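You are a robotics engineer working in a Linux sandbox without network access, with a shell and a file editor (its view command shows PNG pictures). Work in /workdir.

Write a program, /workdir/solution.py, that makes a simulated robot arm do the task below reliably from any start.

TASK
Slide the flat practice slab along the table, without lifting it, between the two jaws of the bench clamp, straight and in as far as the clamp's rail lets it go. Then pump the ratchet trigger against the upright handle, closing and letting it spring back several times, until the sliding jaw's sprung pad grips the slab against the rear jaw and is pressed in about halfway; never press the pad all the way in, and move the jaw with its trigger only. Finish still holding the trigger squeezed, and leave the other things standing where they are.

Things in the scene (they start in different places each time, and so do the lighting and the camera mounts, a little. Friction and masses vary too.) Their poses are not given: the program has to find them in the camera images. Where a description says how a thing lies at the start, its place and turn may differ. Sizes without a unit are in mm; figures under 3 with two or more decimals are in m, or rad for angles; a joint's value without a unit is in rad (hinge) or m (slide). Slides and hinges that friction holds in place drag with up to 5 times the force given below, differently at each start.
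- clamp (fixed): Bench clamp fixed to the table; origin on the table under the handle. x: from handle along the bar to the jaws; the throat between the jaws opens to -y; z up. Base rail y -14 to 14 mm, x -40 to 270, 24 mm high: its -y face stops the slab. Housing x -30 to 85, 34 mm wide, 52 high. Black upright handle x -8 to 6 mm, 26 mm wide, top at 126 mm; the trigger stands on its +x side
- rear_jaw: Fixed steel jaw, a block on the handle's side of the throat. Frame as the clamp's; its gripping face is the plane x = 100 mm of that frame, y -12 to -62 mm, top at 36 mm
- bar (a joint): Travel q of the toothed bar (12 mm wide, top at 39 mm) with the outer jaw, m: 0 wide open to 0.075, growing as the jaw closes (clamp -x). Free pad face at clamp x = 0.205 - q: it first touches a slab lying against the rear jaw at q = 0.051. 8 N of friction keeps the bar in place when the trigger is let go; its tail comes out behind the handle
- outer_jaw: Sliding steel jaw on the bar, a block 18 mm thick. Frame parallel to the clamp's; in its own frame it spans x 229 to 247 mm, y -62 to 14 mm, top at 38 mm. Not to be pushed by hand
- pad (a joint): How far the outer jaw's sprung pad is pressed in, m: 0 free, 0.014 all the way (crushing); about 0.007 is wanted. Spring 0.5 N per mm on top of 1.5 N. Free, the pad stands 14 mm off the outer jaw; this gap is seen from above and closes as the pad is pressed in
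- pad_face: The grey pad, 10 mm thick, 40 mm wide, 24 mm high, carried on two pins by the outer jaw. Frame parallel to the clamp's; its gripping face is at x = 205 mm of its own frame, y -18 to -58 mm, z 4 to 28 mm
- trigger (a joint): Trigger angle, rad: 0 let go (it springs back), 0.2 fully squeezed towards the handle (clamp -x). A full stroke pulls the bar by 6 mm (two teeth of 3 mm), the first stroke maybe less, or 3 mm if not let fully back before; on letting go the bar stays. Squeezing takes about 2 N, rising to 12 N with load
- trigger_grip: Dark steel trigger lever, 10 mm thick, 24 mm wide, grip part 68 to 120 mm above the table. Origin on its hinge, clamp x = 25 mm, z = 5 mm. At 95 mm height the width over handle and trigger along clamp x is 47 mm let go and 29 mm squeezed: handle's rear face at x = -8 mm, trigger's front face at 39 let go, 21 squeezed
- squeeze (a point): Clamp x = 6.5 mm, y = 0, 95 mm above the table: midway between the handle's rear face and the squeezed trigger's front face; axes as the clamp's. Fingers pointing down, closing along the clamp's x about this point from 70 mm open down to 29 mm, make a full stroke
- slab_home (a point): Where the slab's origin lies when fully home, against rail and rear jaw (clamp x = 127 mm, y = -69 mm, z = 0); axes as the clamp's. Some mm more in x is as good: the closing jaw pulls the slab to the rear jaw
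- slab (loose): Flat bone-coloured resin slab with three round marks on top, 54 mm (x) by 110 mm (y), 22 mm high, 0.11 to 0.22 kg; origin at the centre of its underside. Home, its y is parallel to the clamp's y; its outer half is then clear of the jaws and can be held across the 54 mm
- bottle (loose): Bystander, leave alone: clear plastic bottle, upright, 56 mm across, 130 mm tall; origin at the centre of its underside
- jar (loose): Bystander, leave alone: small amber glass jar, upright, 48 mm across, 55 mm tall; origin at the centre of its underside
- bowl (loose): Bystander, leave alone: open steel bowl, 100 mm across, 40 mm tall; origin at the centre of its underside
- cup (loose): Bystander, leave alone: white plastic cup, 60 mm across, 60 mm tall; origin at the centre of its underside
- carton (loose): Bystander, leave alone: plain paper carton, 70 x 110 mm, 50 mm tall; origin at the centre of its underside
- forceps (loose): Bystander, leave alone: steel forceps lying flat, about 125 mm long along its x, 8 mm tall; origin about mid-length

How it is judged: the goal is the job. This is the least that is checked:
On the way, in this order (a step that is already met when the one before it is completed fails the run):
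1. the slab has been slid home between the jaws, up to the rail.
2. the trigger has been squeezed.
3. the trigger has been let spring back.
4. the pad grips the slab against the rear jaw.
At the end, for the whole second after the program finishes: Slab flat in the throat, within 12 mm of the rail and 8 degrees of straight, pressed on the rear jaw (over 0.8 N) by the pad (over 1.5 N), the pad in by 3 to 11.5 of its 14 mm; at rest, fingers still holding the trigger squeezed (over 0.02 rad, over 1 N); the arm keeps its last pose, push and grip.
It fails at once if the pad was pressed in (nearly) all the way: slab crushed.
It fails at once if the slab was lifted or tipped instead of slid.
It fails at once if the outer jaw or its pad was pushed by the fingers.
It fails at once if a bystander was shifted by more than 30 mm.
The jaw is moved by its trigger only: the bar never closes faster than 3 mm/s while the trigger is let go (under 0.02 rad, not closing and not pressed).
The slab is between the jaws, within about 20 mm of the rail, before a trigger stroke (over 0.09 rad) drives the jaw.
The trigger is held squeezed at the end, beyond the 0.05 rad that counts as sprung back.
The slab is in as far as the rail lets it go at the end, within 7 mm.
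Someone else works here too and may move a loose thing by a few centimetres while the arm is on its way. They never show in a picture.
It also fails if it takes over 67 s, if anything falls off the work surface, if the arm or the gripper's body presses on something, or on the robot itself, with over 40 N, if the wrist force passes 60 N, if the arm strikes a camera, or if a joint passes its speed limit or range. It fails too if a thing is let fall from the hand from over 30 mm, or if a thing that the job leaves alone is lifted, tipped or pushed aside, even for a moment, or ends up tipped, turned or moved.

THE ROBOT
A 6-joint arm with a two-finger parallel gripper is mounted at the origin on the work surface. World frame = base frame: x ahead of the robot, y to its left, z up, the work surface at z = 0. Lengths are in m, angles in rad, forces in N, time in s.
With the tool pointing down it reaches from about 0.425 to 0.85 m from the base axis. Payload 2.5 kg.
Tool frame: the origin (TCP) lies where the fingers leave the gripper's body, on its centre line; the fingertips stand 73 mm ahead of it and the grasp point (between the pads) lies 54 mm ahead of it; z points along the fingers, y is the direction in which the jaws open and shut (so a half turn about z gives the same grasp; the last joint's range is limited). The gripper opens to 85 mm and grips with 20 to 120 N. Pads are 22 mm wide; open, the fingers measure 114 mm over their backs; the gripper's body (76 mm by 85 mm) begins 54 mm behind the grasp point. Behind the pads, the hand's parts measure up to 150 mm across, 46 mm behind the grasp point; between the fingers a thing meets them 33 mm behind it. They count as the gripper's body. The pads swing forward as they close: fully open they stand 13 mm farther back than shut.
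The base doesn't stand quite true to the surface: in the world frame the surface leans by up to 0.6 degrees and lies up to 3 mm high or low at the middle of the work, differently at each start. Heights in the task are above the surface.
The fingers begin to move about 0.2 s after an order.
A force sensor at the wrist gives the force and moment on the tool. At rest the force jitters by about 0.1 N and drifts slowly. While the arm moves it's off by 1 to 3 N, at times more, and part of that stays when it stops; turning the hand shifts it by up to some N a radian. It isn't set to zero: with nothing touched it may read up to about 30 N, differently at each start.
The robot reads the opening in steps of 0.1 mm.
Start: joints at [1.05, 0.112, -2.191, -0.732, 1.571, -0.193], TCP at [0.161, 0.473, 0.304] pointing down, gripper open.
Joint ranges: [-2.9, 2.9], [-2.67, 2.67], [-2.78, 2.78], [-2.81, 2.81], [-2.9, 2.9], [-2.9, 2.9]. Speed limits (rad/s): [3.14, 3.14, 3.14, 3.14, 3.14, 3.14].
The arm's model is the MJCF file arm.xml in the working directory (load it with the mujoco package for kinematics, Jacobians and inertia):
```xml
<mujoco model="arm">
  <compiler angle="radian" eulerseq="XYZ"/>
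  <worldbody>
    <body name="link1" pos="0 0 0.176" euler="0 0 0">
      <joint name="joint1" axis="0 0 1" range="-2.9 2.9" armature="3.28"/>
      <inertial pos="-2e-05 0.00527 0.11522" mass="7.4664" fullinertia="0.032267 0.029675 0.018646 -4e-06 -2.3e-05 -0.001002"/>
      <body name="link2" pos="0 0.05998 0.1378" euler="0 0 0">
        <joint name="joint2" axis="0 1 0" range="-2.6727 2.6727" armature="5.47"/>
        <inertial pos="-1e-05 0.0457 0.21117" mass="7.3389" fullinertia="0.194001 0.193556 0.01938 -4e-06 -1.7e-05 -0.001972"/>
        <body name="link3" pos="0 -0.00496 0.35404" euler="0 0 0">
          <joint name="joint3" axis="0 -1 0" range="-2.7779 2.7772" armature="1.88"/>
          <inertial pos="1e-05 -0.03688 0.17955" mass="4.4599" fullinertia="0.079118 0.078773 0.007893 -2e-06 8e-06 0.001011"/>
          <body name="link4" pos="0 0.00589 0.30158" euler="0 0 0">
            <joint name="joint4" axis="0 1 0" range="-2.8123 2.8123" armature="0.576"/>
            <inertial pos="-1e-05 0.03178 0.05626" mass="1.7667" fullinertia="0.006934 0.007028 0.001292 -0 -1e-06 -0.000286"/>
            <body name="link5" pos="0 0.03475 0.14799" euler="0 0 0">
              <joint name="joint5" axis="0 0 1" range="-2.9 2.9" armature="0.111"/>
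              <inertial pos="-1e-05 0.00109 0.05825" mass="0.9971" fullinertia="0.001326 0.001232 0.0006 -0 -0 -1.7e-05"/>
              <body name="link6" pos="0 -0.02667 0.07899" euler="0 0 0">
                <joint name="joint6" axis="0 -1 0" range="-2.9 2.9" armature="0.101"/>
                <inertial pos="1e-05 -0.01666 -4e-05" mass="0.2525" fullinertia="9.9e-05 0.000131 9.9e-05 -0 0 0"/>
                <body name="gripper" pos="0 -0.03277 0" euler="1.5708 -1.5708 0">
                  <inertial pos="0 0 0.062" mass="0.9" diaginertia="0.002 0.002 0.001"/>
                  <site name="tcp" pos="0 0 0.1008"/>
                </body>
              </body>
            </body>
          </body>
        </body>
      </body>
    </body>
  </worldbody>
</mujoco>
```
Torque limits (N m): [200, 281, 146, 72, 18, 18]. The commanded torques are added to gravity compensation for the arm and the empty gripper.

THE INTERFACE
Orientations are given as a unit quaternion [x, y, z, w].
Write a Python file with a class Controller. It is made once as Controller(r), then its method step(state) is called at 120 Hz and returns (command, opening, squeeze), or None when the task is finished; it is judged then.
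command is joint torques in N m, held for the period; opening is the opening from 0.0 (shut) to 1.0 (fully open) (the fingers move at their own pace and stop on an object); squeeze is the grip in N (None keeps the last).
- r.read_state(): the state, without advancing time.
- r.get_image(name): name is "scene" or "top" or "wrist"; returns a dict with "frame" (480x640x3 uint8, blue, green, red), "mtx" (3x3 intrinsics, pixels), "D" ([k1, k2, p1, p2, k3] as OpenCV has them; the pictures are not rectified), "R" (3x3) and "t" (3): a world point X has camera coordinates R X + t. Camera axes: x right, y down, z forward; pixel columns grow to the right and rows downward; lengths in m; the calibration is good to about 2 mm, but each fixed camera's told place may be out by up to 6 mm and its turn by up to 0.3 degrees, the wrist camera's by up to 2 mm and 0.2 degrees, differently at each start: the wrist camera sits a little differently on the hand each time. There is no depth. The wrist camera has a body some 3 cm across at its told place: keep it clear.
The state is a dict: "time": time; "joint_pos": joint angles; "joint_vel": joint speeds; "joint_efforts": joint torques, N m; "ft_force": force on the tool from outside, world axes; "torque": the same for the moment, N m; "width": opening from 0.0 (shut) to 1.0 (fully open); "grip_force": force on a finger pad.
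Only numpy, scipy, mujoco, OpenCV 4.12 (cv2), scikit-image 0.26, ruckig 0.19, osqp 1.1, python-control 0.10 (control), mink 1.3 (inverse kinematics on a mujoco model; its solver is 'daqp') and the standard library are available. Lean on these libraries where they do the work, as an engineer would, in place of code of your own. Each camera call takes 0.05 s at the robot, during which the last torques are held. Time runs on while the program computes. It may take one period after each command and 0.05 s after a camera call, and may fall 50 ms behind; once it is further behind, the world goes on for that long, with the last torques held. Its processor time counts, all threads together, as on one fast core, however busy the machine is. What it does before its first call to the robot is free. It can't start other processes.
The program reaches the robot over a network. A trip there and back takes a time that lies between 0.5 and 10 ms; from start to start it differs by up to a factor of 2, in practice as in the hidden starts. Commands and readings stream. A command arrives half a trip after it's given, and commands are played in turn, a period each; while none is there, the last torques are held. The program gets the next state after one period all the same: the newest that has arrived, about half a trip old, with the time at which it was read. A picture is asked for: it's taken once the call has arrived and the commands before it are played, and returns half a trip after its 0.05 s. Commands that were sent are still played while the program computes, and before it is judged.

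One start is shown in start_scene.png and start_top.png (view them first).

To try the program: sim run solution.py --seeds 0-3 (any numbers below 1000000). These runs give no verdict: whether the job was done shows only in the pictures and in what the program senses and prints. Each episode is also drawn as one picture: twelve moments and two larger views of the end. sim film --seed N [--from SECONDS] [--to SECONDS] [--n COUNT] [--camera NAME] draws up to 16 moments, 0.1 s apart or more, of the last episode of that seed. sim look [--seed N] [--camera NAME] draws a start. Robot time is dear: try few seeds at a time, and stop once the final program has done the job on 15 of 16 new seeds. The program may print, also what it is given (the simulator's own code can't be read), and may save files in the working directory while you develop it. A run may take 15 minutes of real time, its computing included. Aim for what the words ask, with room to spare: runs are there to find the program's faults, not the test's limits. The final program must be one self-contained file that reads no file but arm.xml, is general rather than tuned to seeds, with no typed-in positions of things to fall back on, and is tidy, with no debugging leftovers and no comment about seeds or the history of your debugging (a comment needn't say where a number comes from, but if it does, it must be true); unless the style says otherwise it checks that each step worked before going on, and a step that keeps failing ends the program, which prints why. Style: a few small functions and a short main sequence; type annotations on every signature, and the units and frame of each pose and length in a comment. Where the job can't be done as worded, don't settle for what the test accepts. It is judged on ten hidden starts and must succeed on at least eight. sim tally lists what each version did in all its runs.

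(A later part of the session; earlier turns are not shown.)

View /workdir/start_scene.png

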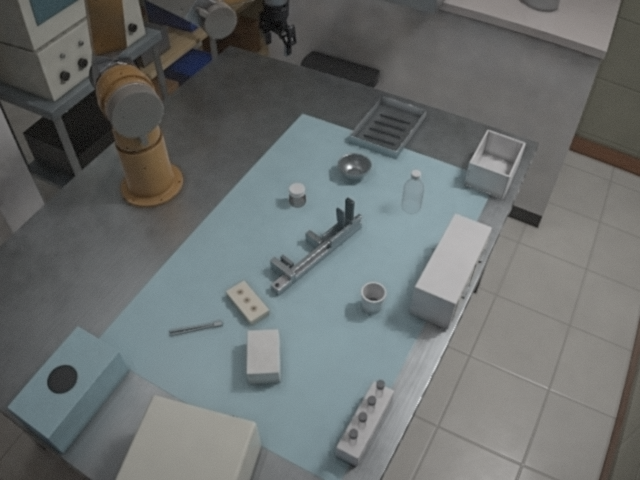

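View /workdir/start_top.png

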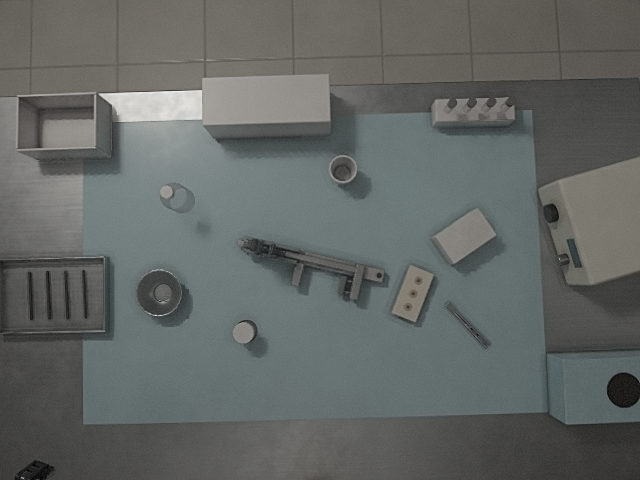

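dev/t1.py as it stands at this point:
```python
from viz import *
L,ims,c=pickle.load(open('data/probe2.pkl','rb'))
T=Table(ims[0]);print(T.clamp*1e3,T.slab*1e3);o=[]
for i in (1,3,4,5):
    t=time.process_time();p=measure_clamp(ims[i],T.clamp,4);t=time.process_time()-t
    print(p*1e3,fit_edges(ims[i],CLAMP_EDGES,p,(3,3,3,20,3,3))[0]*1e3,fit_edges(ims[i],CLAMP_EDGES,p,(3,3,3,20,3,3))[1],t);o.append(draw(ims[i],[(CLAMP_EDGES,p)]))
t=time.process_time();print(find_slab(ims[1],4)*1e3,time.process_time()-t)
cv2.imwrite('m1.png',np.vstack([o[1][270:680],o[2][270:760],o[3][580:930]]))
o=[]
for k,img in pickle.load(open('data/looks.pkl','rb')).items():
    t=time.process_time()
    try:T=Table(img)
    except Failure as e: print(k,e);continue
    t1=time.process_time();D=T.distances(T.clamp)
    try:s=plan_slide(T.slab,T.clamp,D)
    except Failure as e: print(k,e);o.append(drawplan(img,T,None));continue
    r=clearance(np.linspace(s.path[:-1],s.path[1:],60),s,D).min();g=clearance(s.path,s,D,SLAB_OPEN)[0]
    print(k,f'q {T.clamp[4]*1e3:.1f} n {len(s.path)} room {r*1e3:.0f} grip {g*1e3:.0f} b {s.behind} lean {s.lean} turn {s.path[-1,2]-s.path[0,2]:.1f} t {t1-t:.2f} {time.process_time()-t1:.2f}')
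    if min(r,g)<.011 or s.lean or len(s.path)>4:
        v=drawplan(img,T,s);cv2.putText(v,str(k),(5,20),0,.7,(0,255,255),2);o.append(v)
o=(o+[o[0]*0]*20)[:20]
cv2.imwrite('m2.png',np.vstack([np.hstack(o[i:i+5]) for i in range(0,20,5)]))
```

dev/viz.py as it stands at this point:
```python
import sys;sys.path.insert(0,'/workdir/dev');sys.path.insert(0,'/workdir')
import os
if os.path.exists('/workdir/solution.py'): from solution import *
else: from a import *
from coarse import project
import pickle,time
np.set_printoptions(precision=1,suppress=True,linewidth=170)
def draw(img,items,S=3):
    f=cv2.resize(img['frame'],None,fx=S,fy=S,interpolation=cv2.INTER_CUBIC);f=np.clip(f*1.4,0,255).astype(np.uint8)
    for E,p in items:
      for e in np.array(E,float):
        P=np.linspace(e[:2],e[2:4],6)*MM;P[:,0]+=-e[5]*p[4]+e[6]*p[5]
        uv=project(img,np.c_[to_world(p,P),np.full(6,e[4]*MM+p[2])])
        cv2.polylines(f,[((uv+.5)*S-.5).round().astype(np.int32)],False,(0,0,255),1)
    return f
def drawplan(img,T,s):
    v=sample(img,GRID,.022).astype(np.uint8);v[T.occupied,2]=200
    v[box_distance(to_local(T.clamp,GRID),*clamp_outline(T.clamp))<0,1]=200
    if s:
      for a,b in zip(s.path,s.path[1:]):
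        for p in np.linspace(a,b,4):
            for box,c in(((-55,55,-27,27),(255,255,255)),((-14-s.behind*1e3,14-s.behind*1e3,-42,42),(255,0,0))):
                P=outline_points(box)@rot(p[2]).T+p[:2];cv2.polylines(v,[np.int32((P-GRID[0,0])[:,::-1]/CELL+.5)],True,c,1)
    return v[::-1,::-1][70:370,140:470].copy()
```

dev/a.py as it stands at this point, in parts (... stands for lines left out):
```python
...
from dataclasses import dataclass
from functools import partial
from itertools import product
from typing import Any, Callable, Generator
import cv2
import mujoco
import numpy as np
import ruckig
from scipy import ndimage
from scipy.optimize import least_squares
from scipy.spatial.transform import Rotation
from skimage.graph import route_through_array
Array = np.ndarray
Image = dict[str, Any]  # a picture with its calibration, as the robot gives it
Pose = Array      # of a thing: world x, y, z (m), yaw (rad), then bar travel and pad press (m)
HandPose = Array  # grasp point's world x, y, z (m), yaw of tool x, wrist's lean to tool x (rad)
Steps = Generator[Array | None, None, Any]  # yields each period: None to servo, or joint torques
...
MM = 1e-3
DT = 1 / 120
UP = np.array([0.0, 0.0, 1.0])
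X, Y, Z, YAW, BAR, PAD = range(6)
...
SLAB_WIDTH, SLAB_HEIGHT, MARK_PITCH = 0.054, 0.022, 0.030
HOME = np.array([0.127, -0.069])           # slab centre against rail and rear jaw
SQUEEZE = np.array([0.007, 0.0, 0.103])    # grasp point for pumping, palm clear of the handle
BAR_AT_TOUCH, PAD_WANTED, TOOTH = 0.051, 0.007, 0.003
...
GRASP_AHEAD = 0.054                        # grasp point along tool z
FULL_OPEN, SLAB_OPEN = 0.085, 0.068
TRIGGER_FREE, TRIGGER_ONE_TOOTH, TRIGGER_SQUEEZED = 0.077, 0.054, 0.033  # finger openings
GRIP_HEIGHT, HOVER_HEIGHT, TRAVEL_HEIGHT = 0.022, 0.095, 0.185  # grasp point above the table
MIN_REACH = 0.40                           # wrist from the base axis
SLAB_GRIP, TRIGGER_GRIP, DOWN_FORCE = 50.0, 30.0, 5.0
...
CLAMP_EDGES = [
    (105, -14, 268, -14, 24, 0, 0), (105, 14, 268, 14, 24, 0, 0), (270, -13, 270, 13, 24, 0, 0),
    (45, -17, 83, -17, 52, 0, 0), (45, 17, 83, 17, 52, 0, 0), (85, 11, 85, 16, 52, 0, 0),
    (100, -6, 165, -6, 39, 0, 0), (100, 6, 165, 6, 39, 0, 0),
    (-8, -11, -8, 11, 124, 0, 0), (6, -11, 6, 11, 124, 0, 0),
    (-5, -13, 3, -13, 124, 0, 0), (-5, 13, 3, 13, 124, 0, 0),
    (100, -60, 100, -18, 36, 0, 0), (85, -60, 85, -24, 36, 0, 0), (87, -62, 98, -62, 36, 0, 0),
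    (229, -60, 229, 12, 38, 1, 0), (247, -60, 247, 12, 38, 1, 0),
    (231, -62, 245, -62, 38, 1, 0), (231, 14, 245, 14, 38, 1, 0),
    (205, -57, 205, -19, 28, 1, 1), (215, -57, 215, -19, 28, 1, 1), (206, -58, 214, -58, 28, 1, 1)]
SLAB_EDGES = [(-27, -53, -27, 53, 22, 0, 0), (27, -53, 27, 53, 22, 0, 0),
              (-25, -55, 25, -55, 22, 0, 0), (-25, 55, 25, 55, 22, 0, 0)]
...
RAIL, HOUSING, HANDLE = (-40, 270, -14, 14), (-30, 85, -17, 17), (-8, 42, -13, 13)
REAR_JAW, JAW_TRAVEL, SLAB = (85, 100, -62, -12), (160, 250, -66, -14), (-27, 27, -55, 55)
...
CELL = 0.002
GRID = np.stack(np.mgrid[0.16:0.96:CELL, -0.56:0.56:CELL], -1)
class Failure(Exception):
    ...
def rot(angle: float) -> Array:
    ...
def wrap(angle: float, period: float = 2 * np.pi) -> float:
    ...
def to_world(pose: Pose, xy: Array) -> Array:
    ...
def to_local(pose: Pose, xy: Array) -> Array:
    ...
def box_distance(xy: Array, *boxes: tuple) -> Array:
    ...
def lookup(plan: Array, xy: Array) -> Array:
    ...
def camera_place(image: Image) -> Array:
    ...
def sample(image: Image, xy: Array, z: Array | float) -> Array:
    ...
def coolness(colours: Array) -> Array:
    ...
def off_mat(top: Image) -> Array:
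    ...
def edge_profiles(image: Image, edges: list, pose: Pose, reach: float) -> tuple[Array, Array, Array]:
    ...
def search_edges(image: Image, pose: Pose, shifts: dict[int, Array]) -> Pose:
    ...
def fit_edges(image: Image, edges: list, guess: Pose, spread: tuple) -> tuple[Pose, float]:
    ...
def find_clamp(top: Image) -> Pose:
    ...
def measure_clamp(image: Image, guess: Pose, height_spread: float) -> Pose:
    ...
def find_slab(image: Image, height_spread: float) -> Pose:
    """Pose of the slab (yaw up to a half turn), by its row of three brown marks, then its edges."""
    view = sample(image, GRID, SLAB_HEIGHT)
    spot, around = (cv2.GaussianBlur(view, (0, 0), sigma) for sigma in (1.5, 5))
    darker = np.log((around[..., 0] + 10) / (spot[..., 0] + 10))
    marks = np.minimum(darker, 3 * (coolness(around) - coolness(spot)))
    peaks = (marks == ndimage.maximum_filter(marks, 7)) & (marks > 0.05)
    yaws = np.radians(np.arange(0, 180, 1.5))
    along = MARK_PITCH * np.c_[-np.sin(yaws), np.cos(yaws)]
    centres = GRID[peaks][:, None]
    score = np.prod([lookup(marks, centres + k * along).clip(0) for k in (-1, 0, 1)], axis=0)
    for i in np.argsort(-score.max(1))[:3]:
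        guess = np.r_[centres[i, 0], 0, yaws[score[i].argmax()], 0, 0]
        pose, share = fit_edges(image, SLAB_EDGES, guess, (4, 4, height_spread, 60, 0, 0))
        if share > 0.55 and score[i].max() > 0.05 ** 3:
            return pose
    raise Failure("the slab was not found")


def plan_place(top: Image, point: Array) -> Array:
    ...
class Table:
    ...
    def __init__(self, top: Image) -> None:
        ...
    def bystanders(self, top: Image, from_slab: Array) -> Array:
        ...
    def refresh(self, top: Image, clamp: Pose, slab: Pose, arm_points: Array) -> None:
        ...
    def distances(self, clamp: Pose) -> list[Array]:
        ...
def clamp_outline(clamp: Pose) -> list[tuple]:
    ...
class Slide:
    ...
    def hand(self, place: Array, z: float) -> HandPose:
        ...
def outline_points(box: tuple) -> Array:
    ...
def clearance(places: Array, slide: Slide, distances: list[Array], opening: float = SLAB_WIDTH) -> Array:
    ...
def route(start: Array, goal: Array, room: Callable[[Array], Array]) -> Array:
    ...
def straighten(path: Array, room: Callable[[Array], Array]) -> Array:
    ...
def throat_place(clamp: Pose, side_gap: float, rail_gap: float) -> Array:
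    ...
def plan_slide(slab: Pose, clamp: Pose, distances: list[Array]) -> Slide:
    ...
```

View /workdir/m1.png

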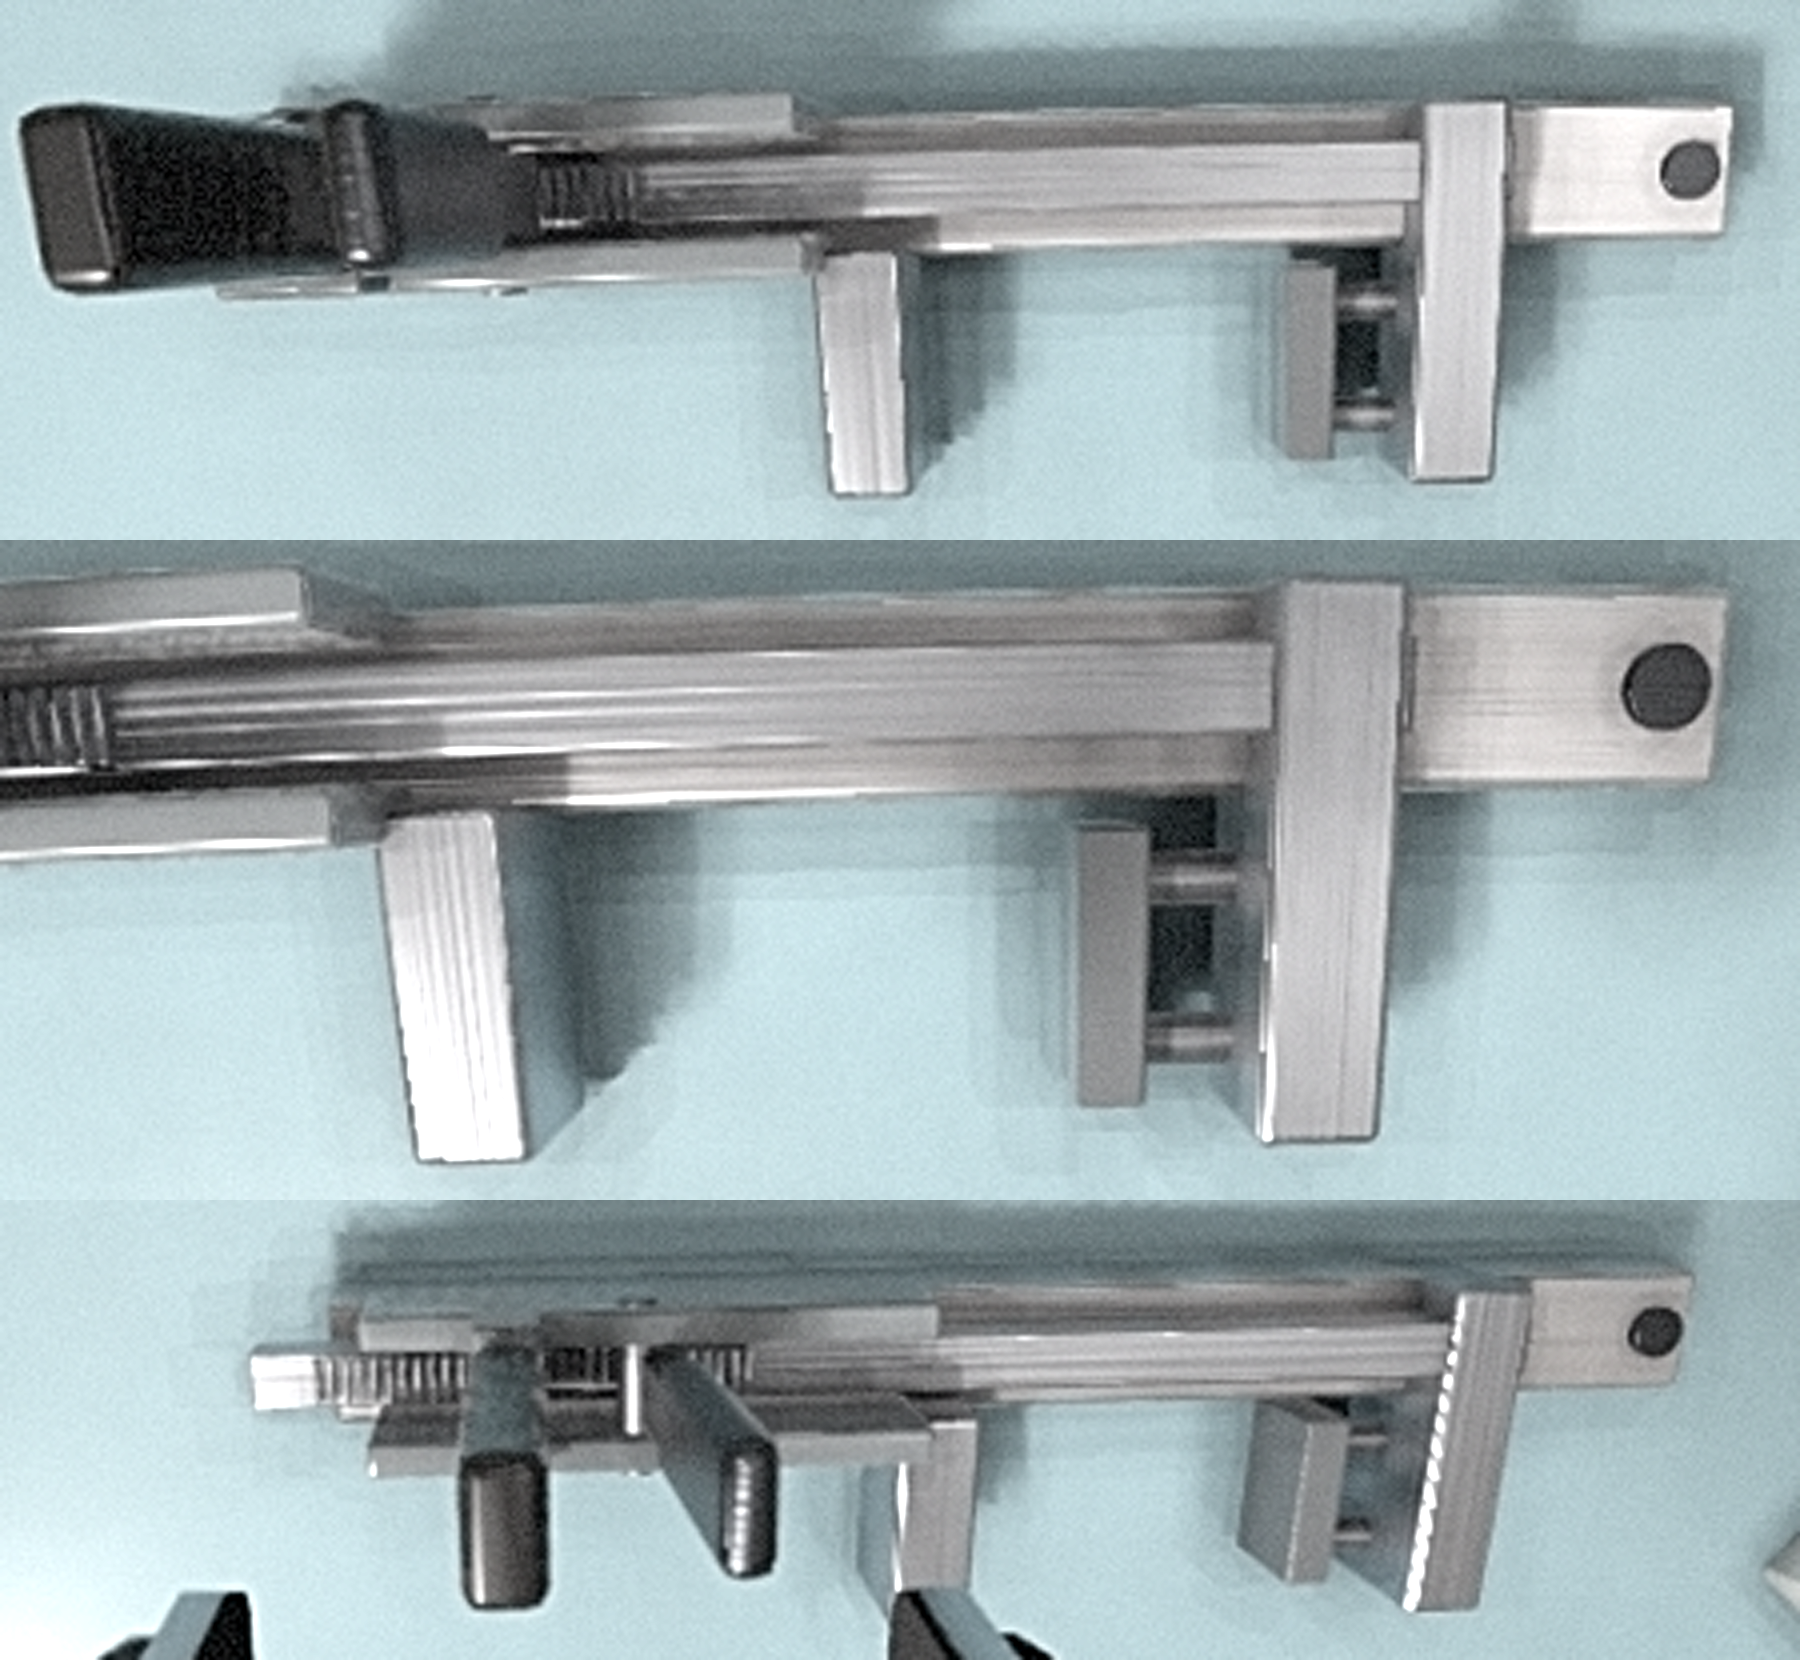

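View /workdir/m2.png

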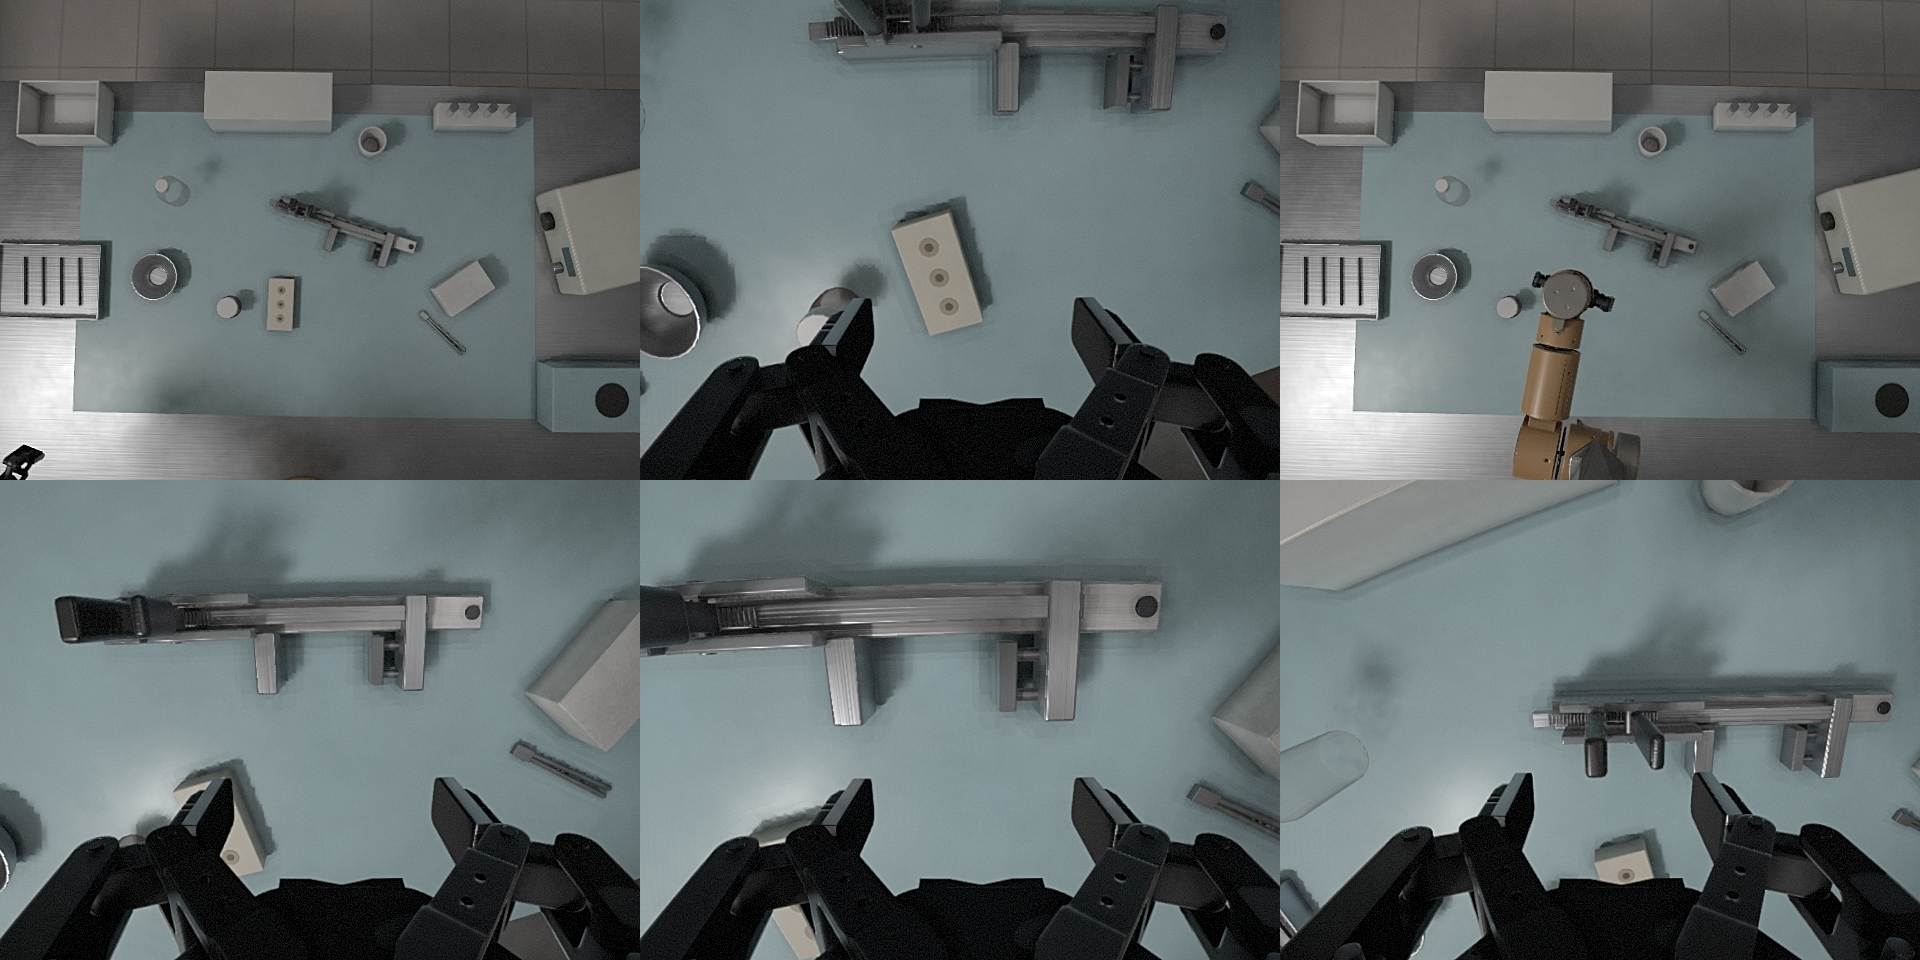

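```bash
cd /workdir; python - <<'E'
s=open('dev/a.py').read()
s=s.replace('''    view = sample(image, GRID, SLAB_HEIGHT)
    spot, around = (cv2.GaussianBlur(view, (0, 0), sigma) for sigma in (1.5, 5))
''','''    spot = cv2.GaussianBlur(sample(image, GRID, SLAB_HEIGHT), (0, 0), 1.5)
    around = cv2.morphologyEx(spot, cv2.MORPH_CLOSE, np.ones((11, 11)))
''')
open('dev/a.py','w').write(s)
E
python dev/t1.py
```

```text
[  662.     25.     -0.  -1865.7    27.6    -0. ] [ 459.9   53.8    0.  1541.7    0.     0. ]
[  661.2    25.3    -2.8 -1861.4    25.     -0. ] [  661.8    24.7    -7.  -1858.2    23.6    -0.1] 0.7532467532467533 0.11970189700000011
[  660.6    26.6     0.5 -1863.2    25.7    -0. ] [  660.6    26.6     0.6 -1863.1    25.4    -0.6] 0.8961038961038961 0.09995336000000021
[  660.8    27.3     0.3 -1861.4    24.9    -0. ] [  660.8    27.4     0.3 -1861.2    24.9    -0.1] 0.7662337662337663 0.139136535
[  658.8    25.     -0.7 -1858.5    26.9     0. ] [  658.9    24.9    -0.7 -1860.     27.1     0.5] 0.8831168831168831 0.10684977100000026
[ 457.9   52.7    3.8 1540.4    0.     0. ] 0.09463513300000015
0 q 27.6 n 3 room 10 grip 20 b 0.028 lean 0.0 turn -0.3 t 0.46 0.19
1 the slab was not found
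2 the slab was not found
3 the slab was not found
4 the slab was not found
5 the slab was not found
6 the slab was not found
7 there is no clear way to slide the slab to the throat
8 there is no clear way to slide the slab to the throat
9 the slab was not found
10 the slab was not found
11 the slab was not found
12 q 33.1 n 6 room 6 grip 20 b 0.028 lean 0.3 turn 0.6 t 0.41 0.28
13 the slab was not found
14 q 25.0 n 4 room 10 grip 67 b 0.028 lean 0.0 turn -1.3 t 0.43 0.26
15 the slab was not found
16 the slab was not found
17 the slab was not found
18 q 28.7 n 2 room 9 grip 50 b 0.028 lean 0.0 turn 0.2 t 0.41 0.18
19 the slab was not found
20 there is no clear way to slide the slab to the throat
21 the slab was not found
22 the slab was not found
23 the slab was not found
24 the slab was not found
25 there is no clear way to slide the slab to the throat
26 the slab was not found
27 the slab was not found
28 there is no clear way to slide the slab to the throat
29 q 18.0 n 5 room 8 grip 51 b 0.028 lean 0.3 turn 1.5 t 0.42 0.43
30 there is no clear way to slide the slab to the throat
31 the slab was not found
32 there is no clear way to slide the slab to the throat
33 the slab was not found
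34 there is no clear way to slide the slab to the throat
35 the slab was not found
36 the slab was not found
37 q 21.5 n 4 room 13 grip 32 b 0.028 lean 0.0 turn -1.5 t 0.38 0.30
38 the slab was not found
39 the slab was not found
40 there is no clear way to slide the slab to the throat
41 the slab was not found
42 the slab was not found
43 the slab was not found
44 the slab was not found
45 the slab was not found
46 the slab was not found
47 the slab was not found
48 there is no clear way to slide the slab to the throat
49 the slab was not found
50 the slab was not found
51 there is no clear way to slide the slab to the throat
52 the slab was not found
53 the slab was not found
54 the slab was not found
55 the slab was not found
56 the slab was not found
57 the slab was not found
58 the slab was not found
59 q 19.8 n 3 room 14 grip 50 b 0.028 lean 0.0 turn 1.5 t 0.42 0.28
```

```bash
cd /workdir; cat > dev/t2.py <<'E'
from viz import *
np.set_printoptions(precision=3)
ims=pickle.load(open('data/looks.pkl','rb'))
ims[99]=pickle.load(open('data/probe2.pkl','rb'))[1][1]
for k in (0,1,2,3,7,8,20,99):
    image=ims[k]
    spot = cv2.GaussianBlur(sample(image, GRID, SLAB_HEIGHT), (0, 0), 1.5)
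    around = cv2.morphologyEx(spot, cv2.MORPH_CLOSE, np.ones((11, 11)))
    darker = np.log((around[..., 0] + 10) / (spot[..., 0] + 10))
    c=coolness(spot).copy();c[:60]=c[330:]=1;c[:,:120]=c[:,420:]=1
    ij=np.unravel_index(c.argmin(),c.shape);print(k,GRID[ij],darker[ij],coolness(around)[ij],c[ij],spot[ij])
    marks = np.minimum(darker, 3 * (coolness(around) - coolness(spot)))
    peaks = (marks == ndimage.maximum_filter(marks, 7)) & (marks > 0.05)
    yaws = np.radians(np.arange(0, 180, 1.5))
    along = MARK_PITCH * np.c_[-np.sin(yaws), np.cos(yaws)]
    centres = GRID[peaks][:, None]
    score = np.prod([lookup(marks, centres + k * along).clip(0) for k in (-1, 0, 1)], axis=0)
    for i in np.argsort(-score.max(1))[:3]:
        guess = np.r_[centres[i, 0], 0, yaws[score[i].argmax()], 0, 0]
        print('   ',guess[:4],score[i].max()**(1/3),fit_edges(image, SLAB_EDGES, guess, (4, 4, 0, 60, 0, 0))[1])
E
python dev/t2.py
```

```text
0 [0.46  0.054] 0.46824503 -0.0729699 -0.13630773 [75.404 86.455 93.914]
    [0.484 0.026 0.    1.571] 0.20183173 0.16666666666666666
    [0.442 0.026 0.    1.571] 0.19634981 0.16666666666666666
    [0.46  0.054 0.    1.571] 0.18896876 1.0
1 [ 0.542 -0.21 ] 0.46469256 -0.079083525 -0.14035583 [76.007 87.61  95.327]
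    [ 0.552 -0.316  0.     0.654] 0.22175187 0.375
    [ 0.558 -0.324  0.     0.654] 0.21226197 0.375
    [ 0.546 -0.238  0.     1.518] 0.20041 0.4166666666666667
2 [ 0.4   -0.066] 0.50127584 -0.09450218 -0.1658325 [66.09  77.768 86.31 ]
    [ 0.432 -0.086  0.     1.833] 0.2501567 0.5
    [ 0.448 -0.082  0.     1.833] 0.24347243 0.25
    [ 0.424 -0.088  0.     1.833] 0.24188235 0.375
3 [ 0.45  -0.176] 0.49266222 -0.075779326 -0.14251088 [68.307 78.889 86.106]
    [ 0.434 -0.144  0.     2.723] 0.23965402 0.25
    [ 0.444 -0.122  0.     2.749] 0.21500434 0.20833333333333334
    [ 0.412 -0.328  0.     1.859] 0.21442376 0.08333333333333333
7 [ 0.422 -0.19 ] 0.5041497 -0.080740504 -0.15147725 [69.296 79.588 87.913]
    [ 0.378 -0.164  0.     0.471] 0.2886914 0.5
    [ 0.382 -0.172  0.     0.497] 0.28763068 0.6666666666666666
    [ 0.394 -0.194  0.     0.497] 0.2536482 0.4166666666666667
8 [ 0.474 -0.072] 0.5038702 -0.09142958 -0.16166069 [71.011 83.076 91.916]
    [ 0.958 -0.346  0.     0.   ] 0.41144443 0.4583333333333333
    [ 0.958 -0.376  0.     0.   ] 0.39489603 0.5
    [ 0.958 -0.32   0.     0.   ] 0.3923013 0.5833333333333334
20 [ 0.494 -0.074] 0.46223065 -0.07873635 -0.14104943 [74.562 85.449 93.327]
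    [ 0.52  -0.062  0.     0.079] 0.2779378 0.3333333333333333
    [ 0.522 -0.09   0.     0.079] 0.2347381 0.25
    [ 0.686 -0.122  0.     0.   ] 0.20971982 0.5833333333333334
99 [0.426 0.054] 0.39932337 -0.06854014 -0.13191746 [ 86.29   97.339 105.863]
    [0.45  0.026 0.    1.571] 0.22282933 0.3333333333333333
    [0.478 0.024 0.    1.545] 0.18829915 0.16666666666666666
    [0.456 0.054 0.    1.571] 0.17512304 0.875
```

```bash
cd /workdir; python - <<'E'
s=open('dev/a.py').read()
a=s.index("    spot = cv2.GaussianBlur(sample");b=s.index("    peaks = (marks")
s=s[:a]+'''    view = cv2.GaussianBlur(sample(image, GRID, SLAB_HEIGHT), (0, 0), 1.5)
    ring = cv2.circle(np.zeros((13, 13), np.uint8), (6, 6), 6, 1)
    marks = np.minimum(*(cv2.erode(signal, ring) - signal  # darker and warmer than all around
                         for signal in (np.log(view[..., 0] + 10), 5 * coolness(view))))
'''+s[b:]
s=s.replace("(marks > 0.05)","(marks > 0.08)").replace("0.05 ** 3","0.08 ** 3")
open('dev/a.py','w').write(s)
E
python dev/t1.py
```

```text
[  662.     25.     -0.  -1865.7    27.6    -0. ] [ 459.9   53.8    0.  1541.7    0.     0. ]
[  661.2    25.3    -2.8 -1861.4    25.     -0. ] [  661.8    24.7    -7.  -1858.2    23.6    -0.1] 0.7532467532467533 0.12085845000000006
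[  660.6    26.6     0.5 -1863.2    25.7    -0. ] [  660.6    26.6     0.6 -1863.1    25.4    -0.6] 0.8961038961038961 0.10480213500000013
[  660.8    27.3     0.3 -1861.4    24.9    -0. ] [  660.8    27.4     0.3 -1861.2    24.9    -0.1] 0.7662337662337663 0.13952723500000008
[  658.8    25.     -0.7 -1858.5    26.9     0. ] [  658.9    24.9    -0.7 -1860.     27.1     0.5] 0.8831168831168831 0.10056401000000026
[ 457.9   52.7    3.8 1540.4    0.     0. ] 0.05665449499999964
0 q 27.6 n 3 room 10 grip 20 b 0.028 lean 0.0 turn -0.3 t 0.36 0.18
1 there is no clear way to slide the slab to the throat
2 q 22.9 n 2 room 12 grip 18 b 0.028 lean 0.0 turn -0.5 t 0.33 0.10
3 q 31.1 n 3 room 9 grip 89 b 0.028 lean 0.0 turn -1.1 t 0.33 0.18
4 q 31.7 n 7 room 7 grip 15 b 0.028 lean 0.3 turn -1.1 t 0.34 0.50
5 q 18.3 n 5 room 14 grip 40 b 0.028 lean 0.3 turn 1.4 t 0.33 0.30
6 q 28.9 n 5 room 10 grip 12 b 0.028 lean 0.0 turn 0.8 t 0.52 0.24
7 q 31.4 n 5 room 7 grip 30 b 0.028 lean 0.0 turn 0.9 t 0.36 0.52
8 q 20.5 n 5 room 6 grip 14 b 0.028 lean 0.3 turn 1.0 t 0.40 0.33
9 q 17.9 n 4 room 15 grip 24 b 0.028 lean 0.0 turn -0.8 t 0.39 0.23
10 q 24.1 n 3 room 11 grip 74 b 0.028 lean 0.0 turn 0.7 t 0.38 0.22
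11 q 33.6 n 4 room 5 grip 26 b 0.028 lean 0.0 turn -0.1 t 0.38 0.19
12 q 33.1 n 6 room 6 grip 20 b 0.028 lean 0.3 turn 0.6 t 0.43 0.26
13 q 33.8 n 4 room 7 grip 49 b 0.028 lean 0.0 turn -0.1 t 0.39 0.21
14 q 25.0 n 4 room 10 grip 67 b 0.028 lean 0.0 turn -1.3 t 0.43 0.24
15 q 24.7 n 5 room 10 grip 73 b 0.028 lean 0.3 turn -0.2 t 0.39 0.22
16 q 17.1 n 4 room 15 grip 20 b 0.028 lean 0.0 turn -0.5 t 0.37 0.21
17 q 31.5 n 3 room 8 grip 67 b 0.028 lean 0.0 turn -0.9 t 0.39 0.43
18 q 28.7 n 2 room 9 grip 50 b 0.028 lean 0.0 turn 0.2 t 0.42 0.18
19 q 22.2 n 4 room 10 grip 10 b 0.028 lean 0.0 turn -0.3 t 0.42 0.20
20 q 28.4 n 3 room 11 grip 72 b 0.028 lean 0.0 turn 1.5 t 0.43 0.24
21 q 35.0 n 3 room 5 grip 31 b 0.028 lean 0.0 turn -0.8 t 0.39 0.39
22 q 18.7 n 2 room 15 grip 36 b 0.028 lean 0.0 turn -1.1 t 0.39 0.10
23 q 28.6 n 4 room 9 grip 41 b 0.028 lean 0.0 turn -1.1 t 0.37 0.29
24 q 31.9 n 2 room 8 grip 68 b 0.028 lean 0.0 turn -0.9 t 0.39 0.35
25 q 18.7 n 4 room 14 grip 24 b 0.028 lean 0.0 turn 2.1 t 0.39 0.28
26 q 26.6 n 4 room 11 grip 44 b 0.028 lean 0.0 turn -0.9 t 0.39 0.25
27 q 23.0 n 3 room 12 grip 12 b 0.028 lean 0.0 turn 0.6 t 0.37 0.17
28 there is no clear way to slide the slab to the throat
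29 q 18.0 n 5 room 8 grip 51 b 0.028 lean 0.3 turn 1.5 t 0.35 0.36
30 q 24.5 n 3 room 6 grip 16 b 0.028 lean 0.0 turn -0.4 t 0.32 0.24
31 q 33.5 n 3 room 8 grip 80 b 0.028 lean 0.0 turn -1.0 t 0.35 0.29
32 there is no clear way to slide the slab to the throat
33 q 21.7 n 3 room 11 grip 40 b 0.028 lean 0.0 turn 0.7 t 0.34 0.16
34 q 26.3 n 3 room 2 grip 24 b 0.028 lean 0.0 turn -0.5 t 0.32 0.39
35 q 30.6 n 4 room 6 grip 64 b 0.028 lean 0.0 turn -0.1 t 0.34 0.41
36 q 20.5 n 3 room 13 grip 47 b 0.028 lean 0.0 turn 0.4 t 0.33 0.18
37 q 21.5 n 4 room 13 grip 32 b 0.028 lean 0.0 turn -1.5 t 0.34 0.26
38 q 25.0 n 4 room 11 grip 52 b 0.028 lean 0.0 turn 1.0 t 0.33 0.18
39 q 33.2 n 5 room 7 grip 12 b 0.034 lean 0.0 turn -1.5 t 0.36 0.34
40 there is no clear way to slide the slab to the throat
41 q 22.7 n 4 room 12 grip 32 b 0.028 lean 0.0 turn -1.1 t 0.39 0.24
42 q 19.1 n 2 room 15 grip 75 b 0.028 lean 0.0 turn 1.0 t 0.40 0.11
43 q 24.9 n 3 room 11 grip 54 b 0.028 lean 0.0 turn -1.5 t 0.38 0.21
44 q 30.2 n 4 room 8 grip 40 b 0.028 lean 0.0 turn 1.2 t 0.38 0.22
45 q 25.5 n 4 room 10 grip 48 b 0.028 lean 0.0 turn -0.1 t 0.39 0.18
46 q 27.1 n 4 room 10 grip 20 b 0.028 lean 0.0 turn 1.5 t 0.37 0.28
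47 q 26.6 n 4 room 10 grip 12 b 0.028 lean 0.0 turn -0.5 t 0.39 0.20
48 q 31.2 n 4 room 8 grip 32 b 0.028 lean 0.0 turn 0.4 t 0.38 0.20
49 q 26.6 n 3 room 11 grip 58 b 0.028 lean 0.0 turn -0.8 t 0.35 0.20
50 q 24.9 n 3 room 12 grip 18 b 0.028 lean 0.0 turn 0.3 t 0.37 0.21
51 q 25.1 n 4 room 10 grip 30 b 0.028 lean 0.0 turn -0.9 t 0.41 0.26
52 q 18.2 n 3 room 14 grip 38 b 0.028 lean 0.0 turn -1.0 t 0.37 0.16
53 q 35.0 n 3 room 5 grip 24 b 0.028 lean 0.0 turn -0.7 t 0.37 0.30
54 q 34.0 n 4 room 8 grip 28 b 0.028 lean 0.3 turn -1.3 t 0.35 0.24
55 q 18.5 n 3 room 13 grip 64 b 0.028 lean 0.0 turn 1.0 t 0.34 0.16
56 q 28.7 n 3 room 9 grip 64 b 0.028 lean 0.0 turn 1.1 t 0.36 0.28
57 q 23.2 n 3 room 12 grip 30 b 0.028 lean 0.0 turn 0.2 t 0.35 0.17
58 q 26.2 n 6 room 3 grip 74 b 0.028 lean 0.0 turn -1.3 t 0.35 0.46
59 q 19.8 n 3 room 14 grip 50 b 0.028 lean 0.0 turn 1.5 t 0.34 0.24
```

View /workdir/m2.png

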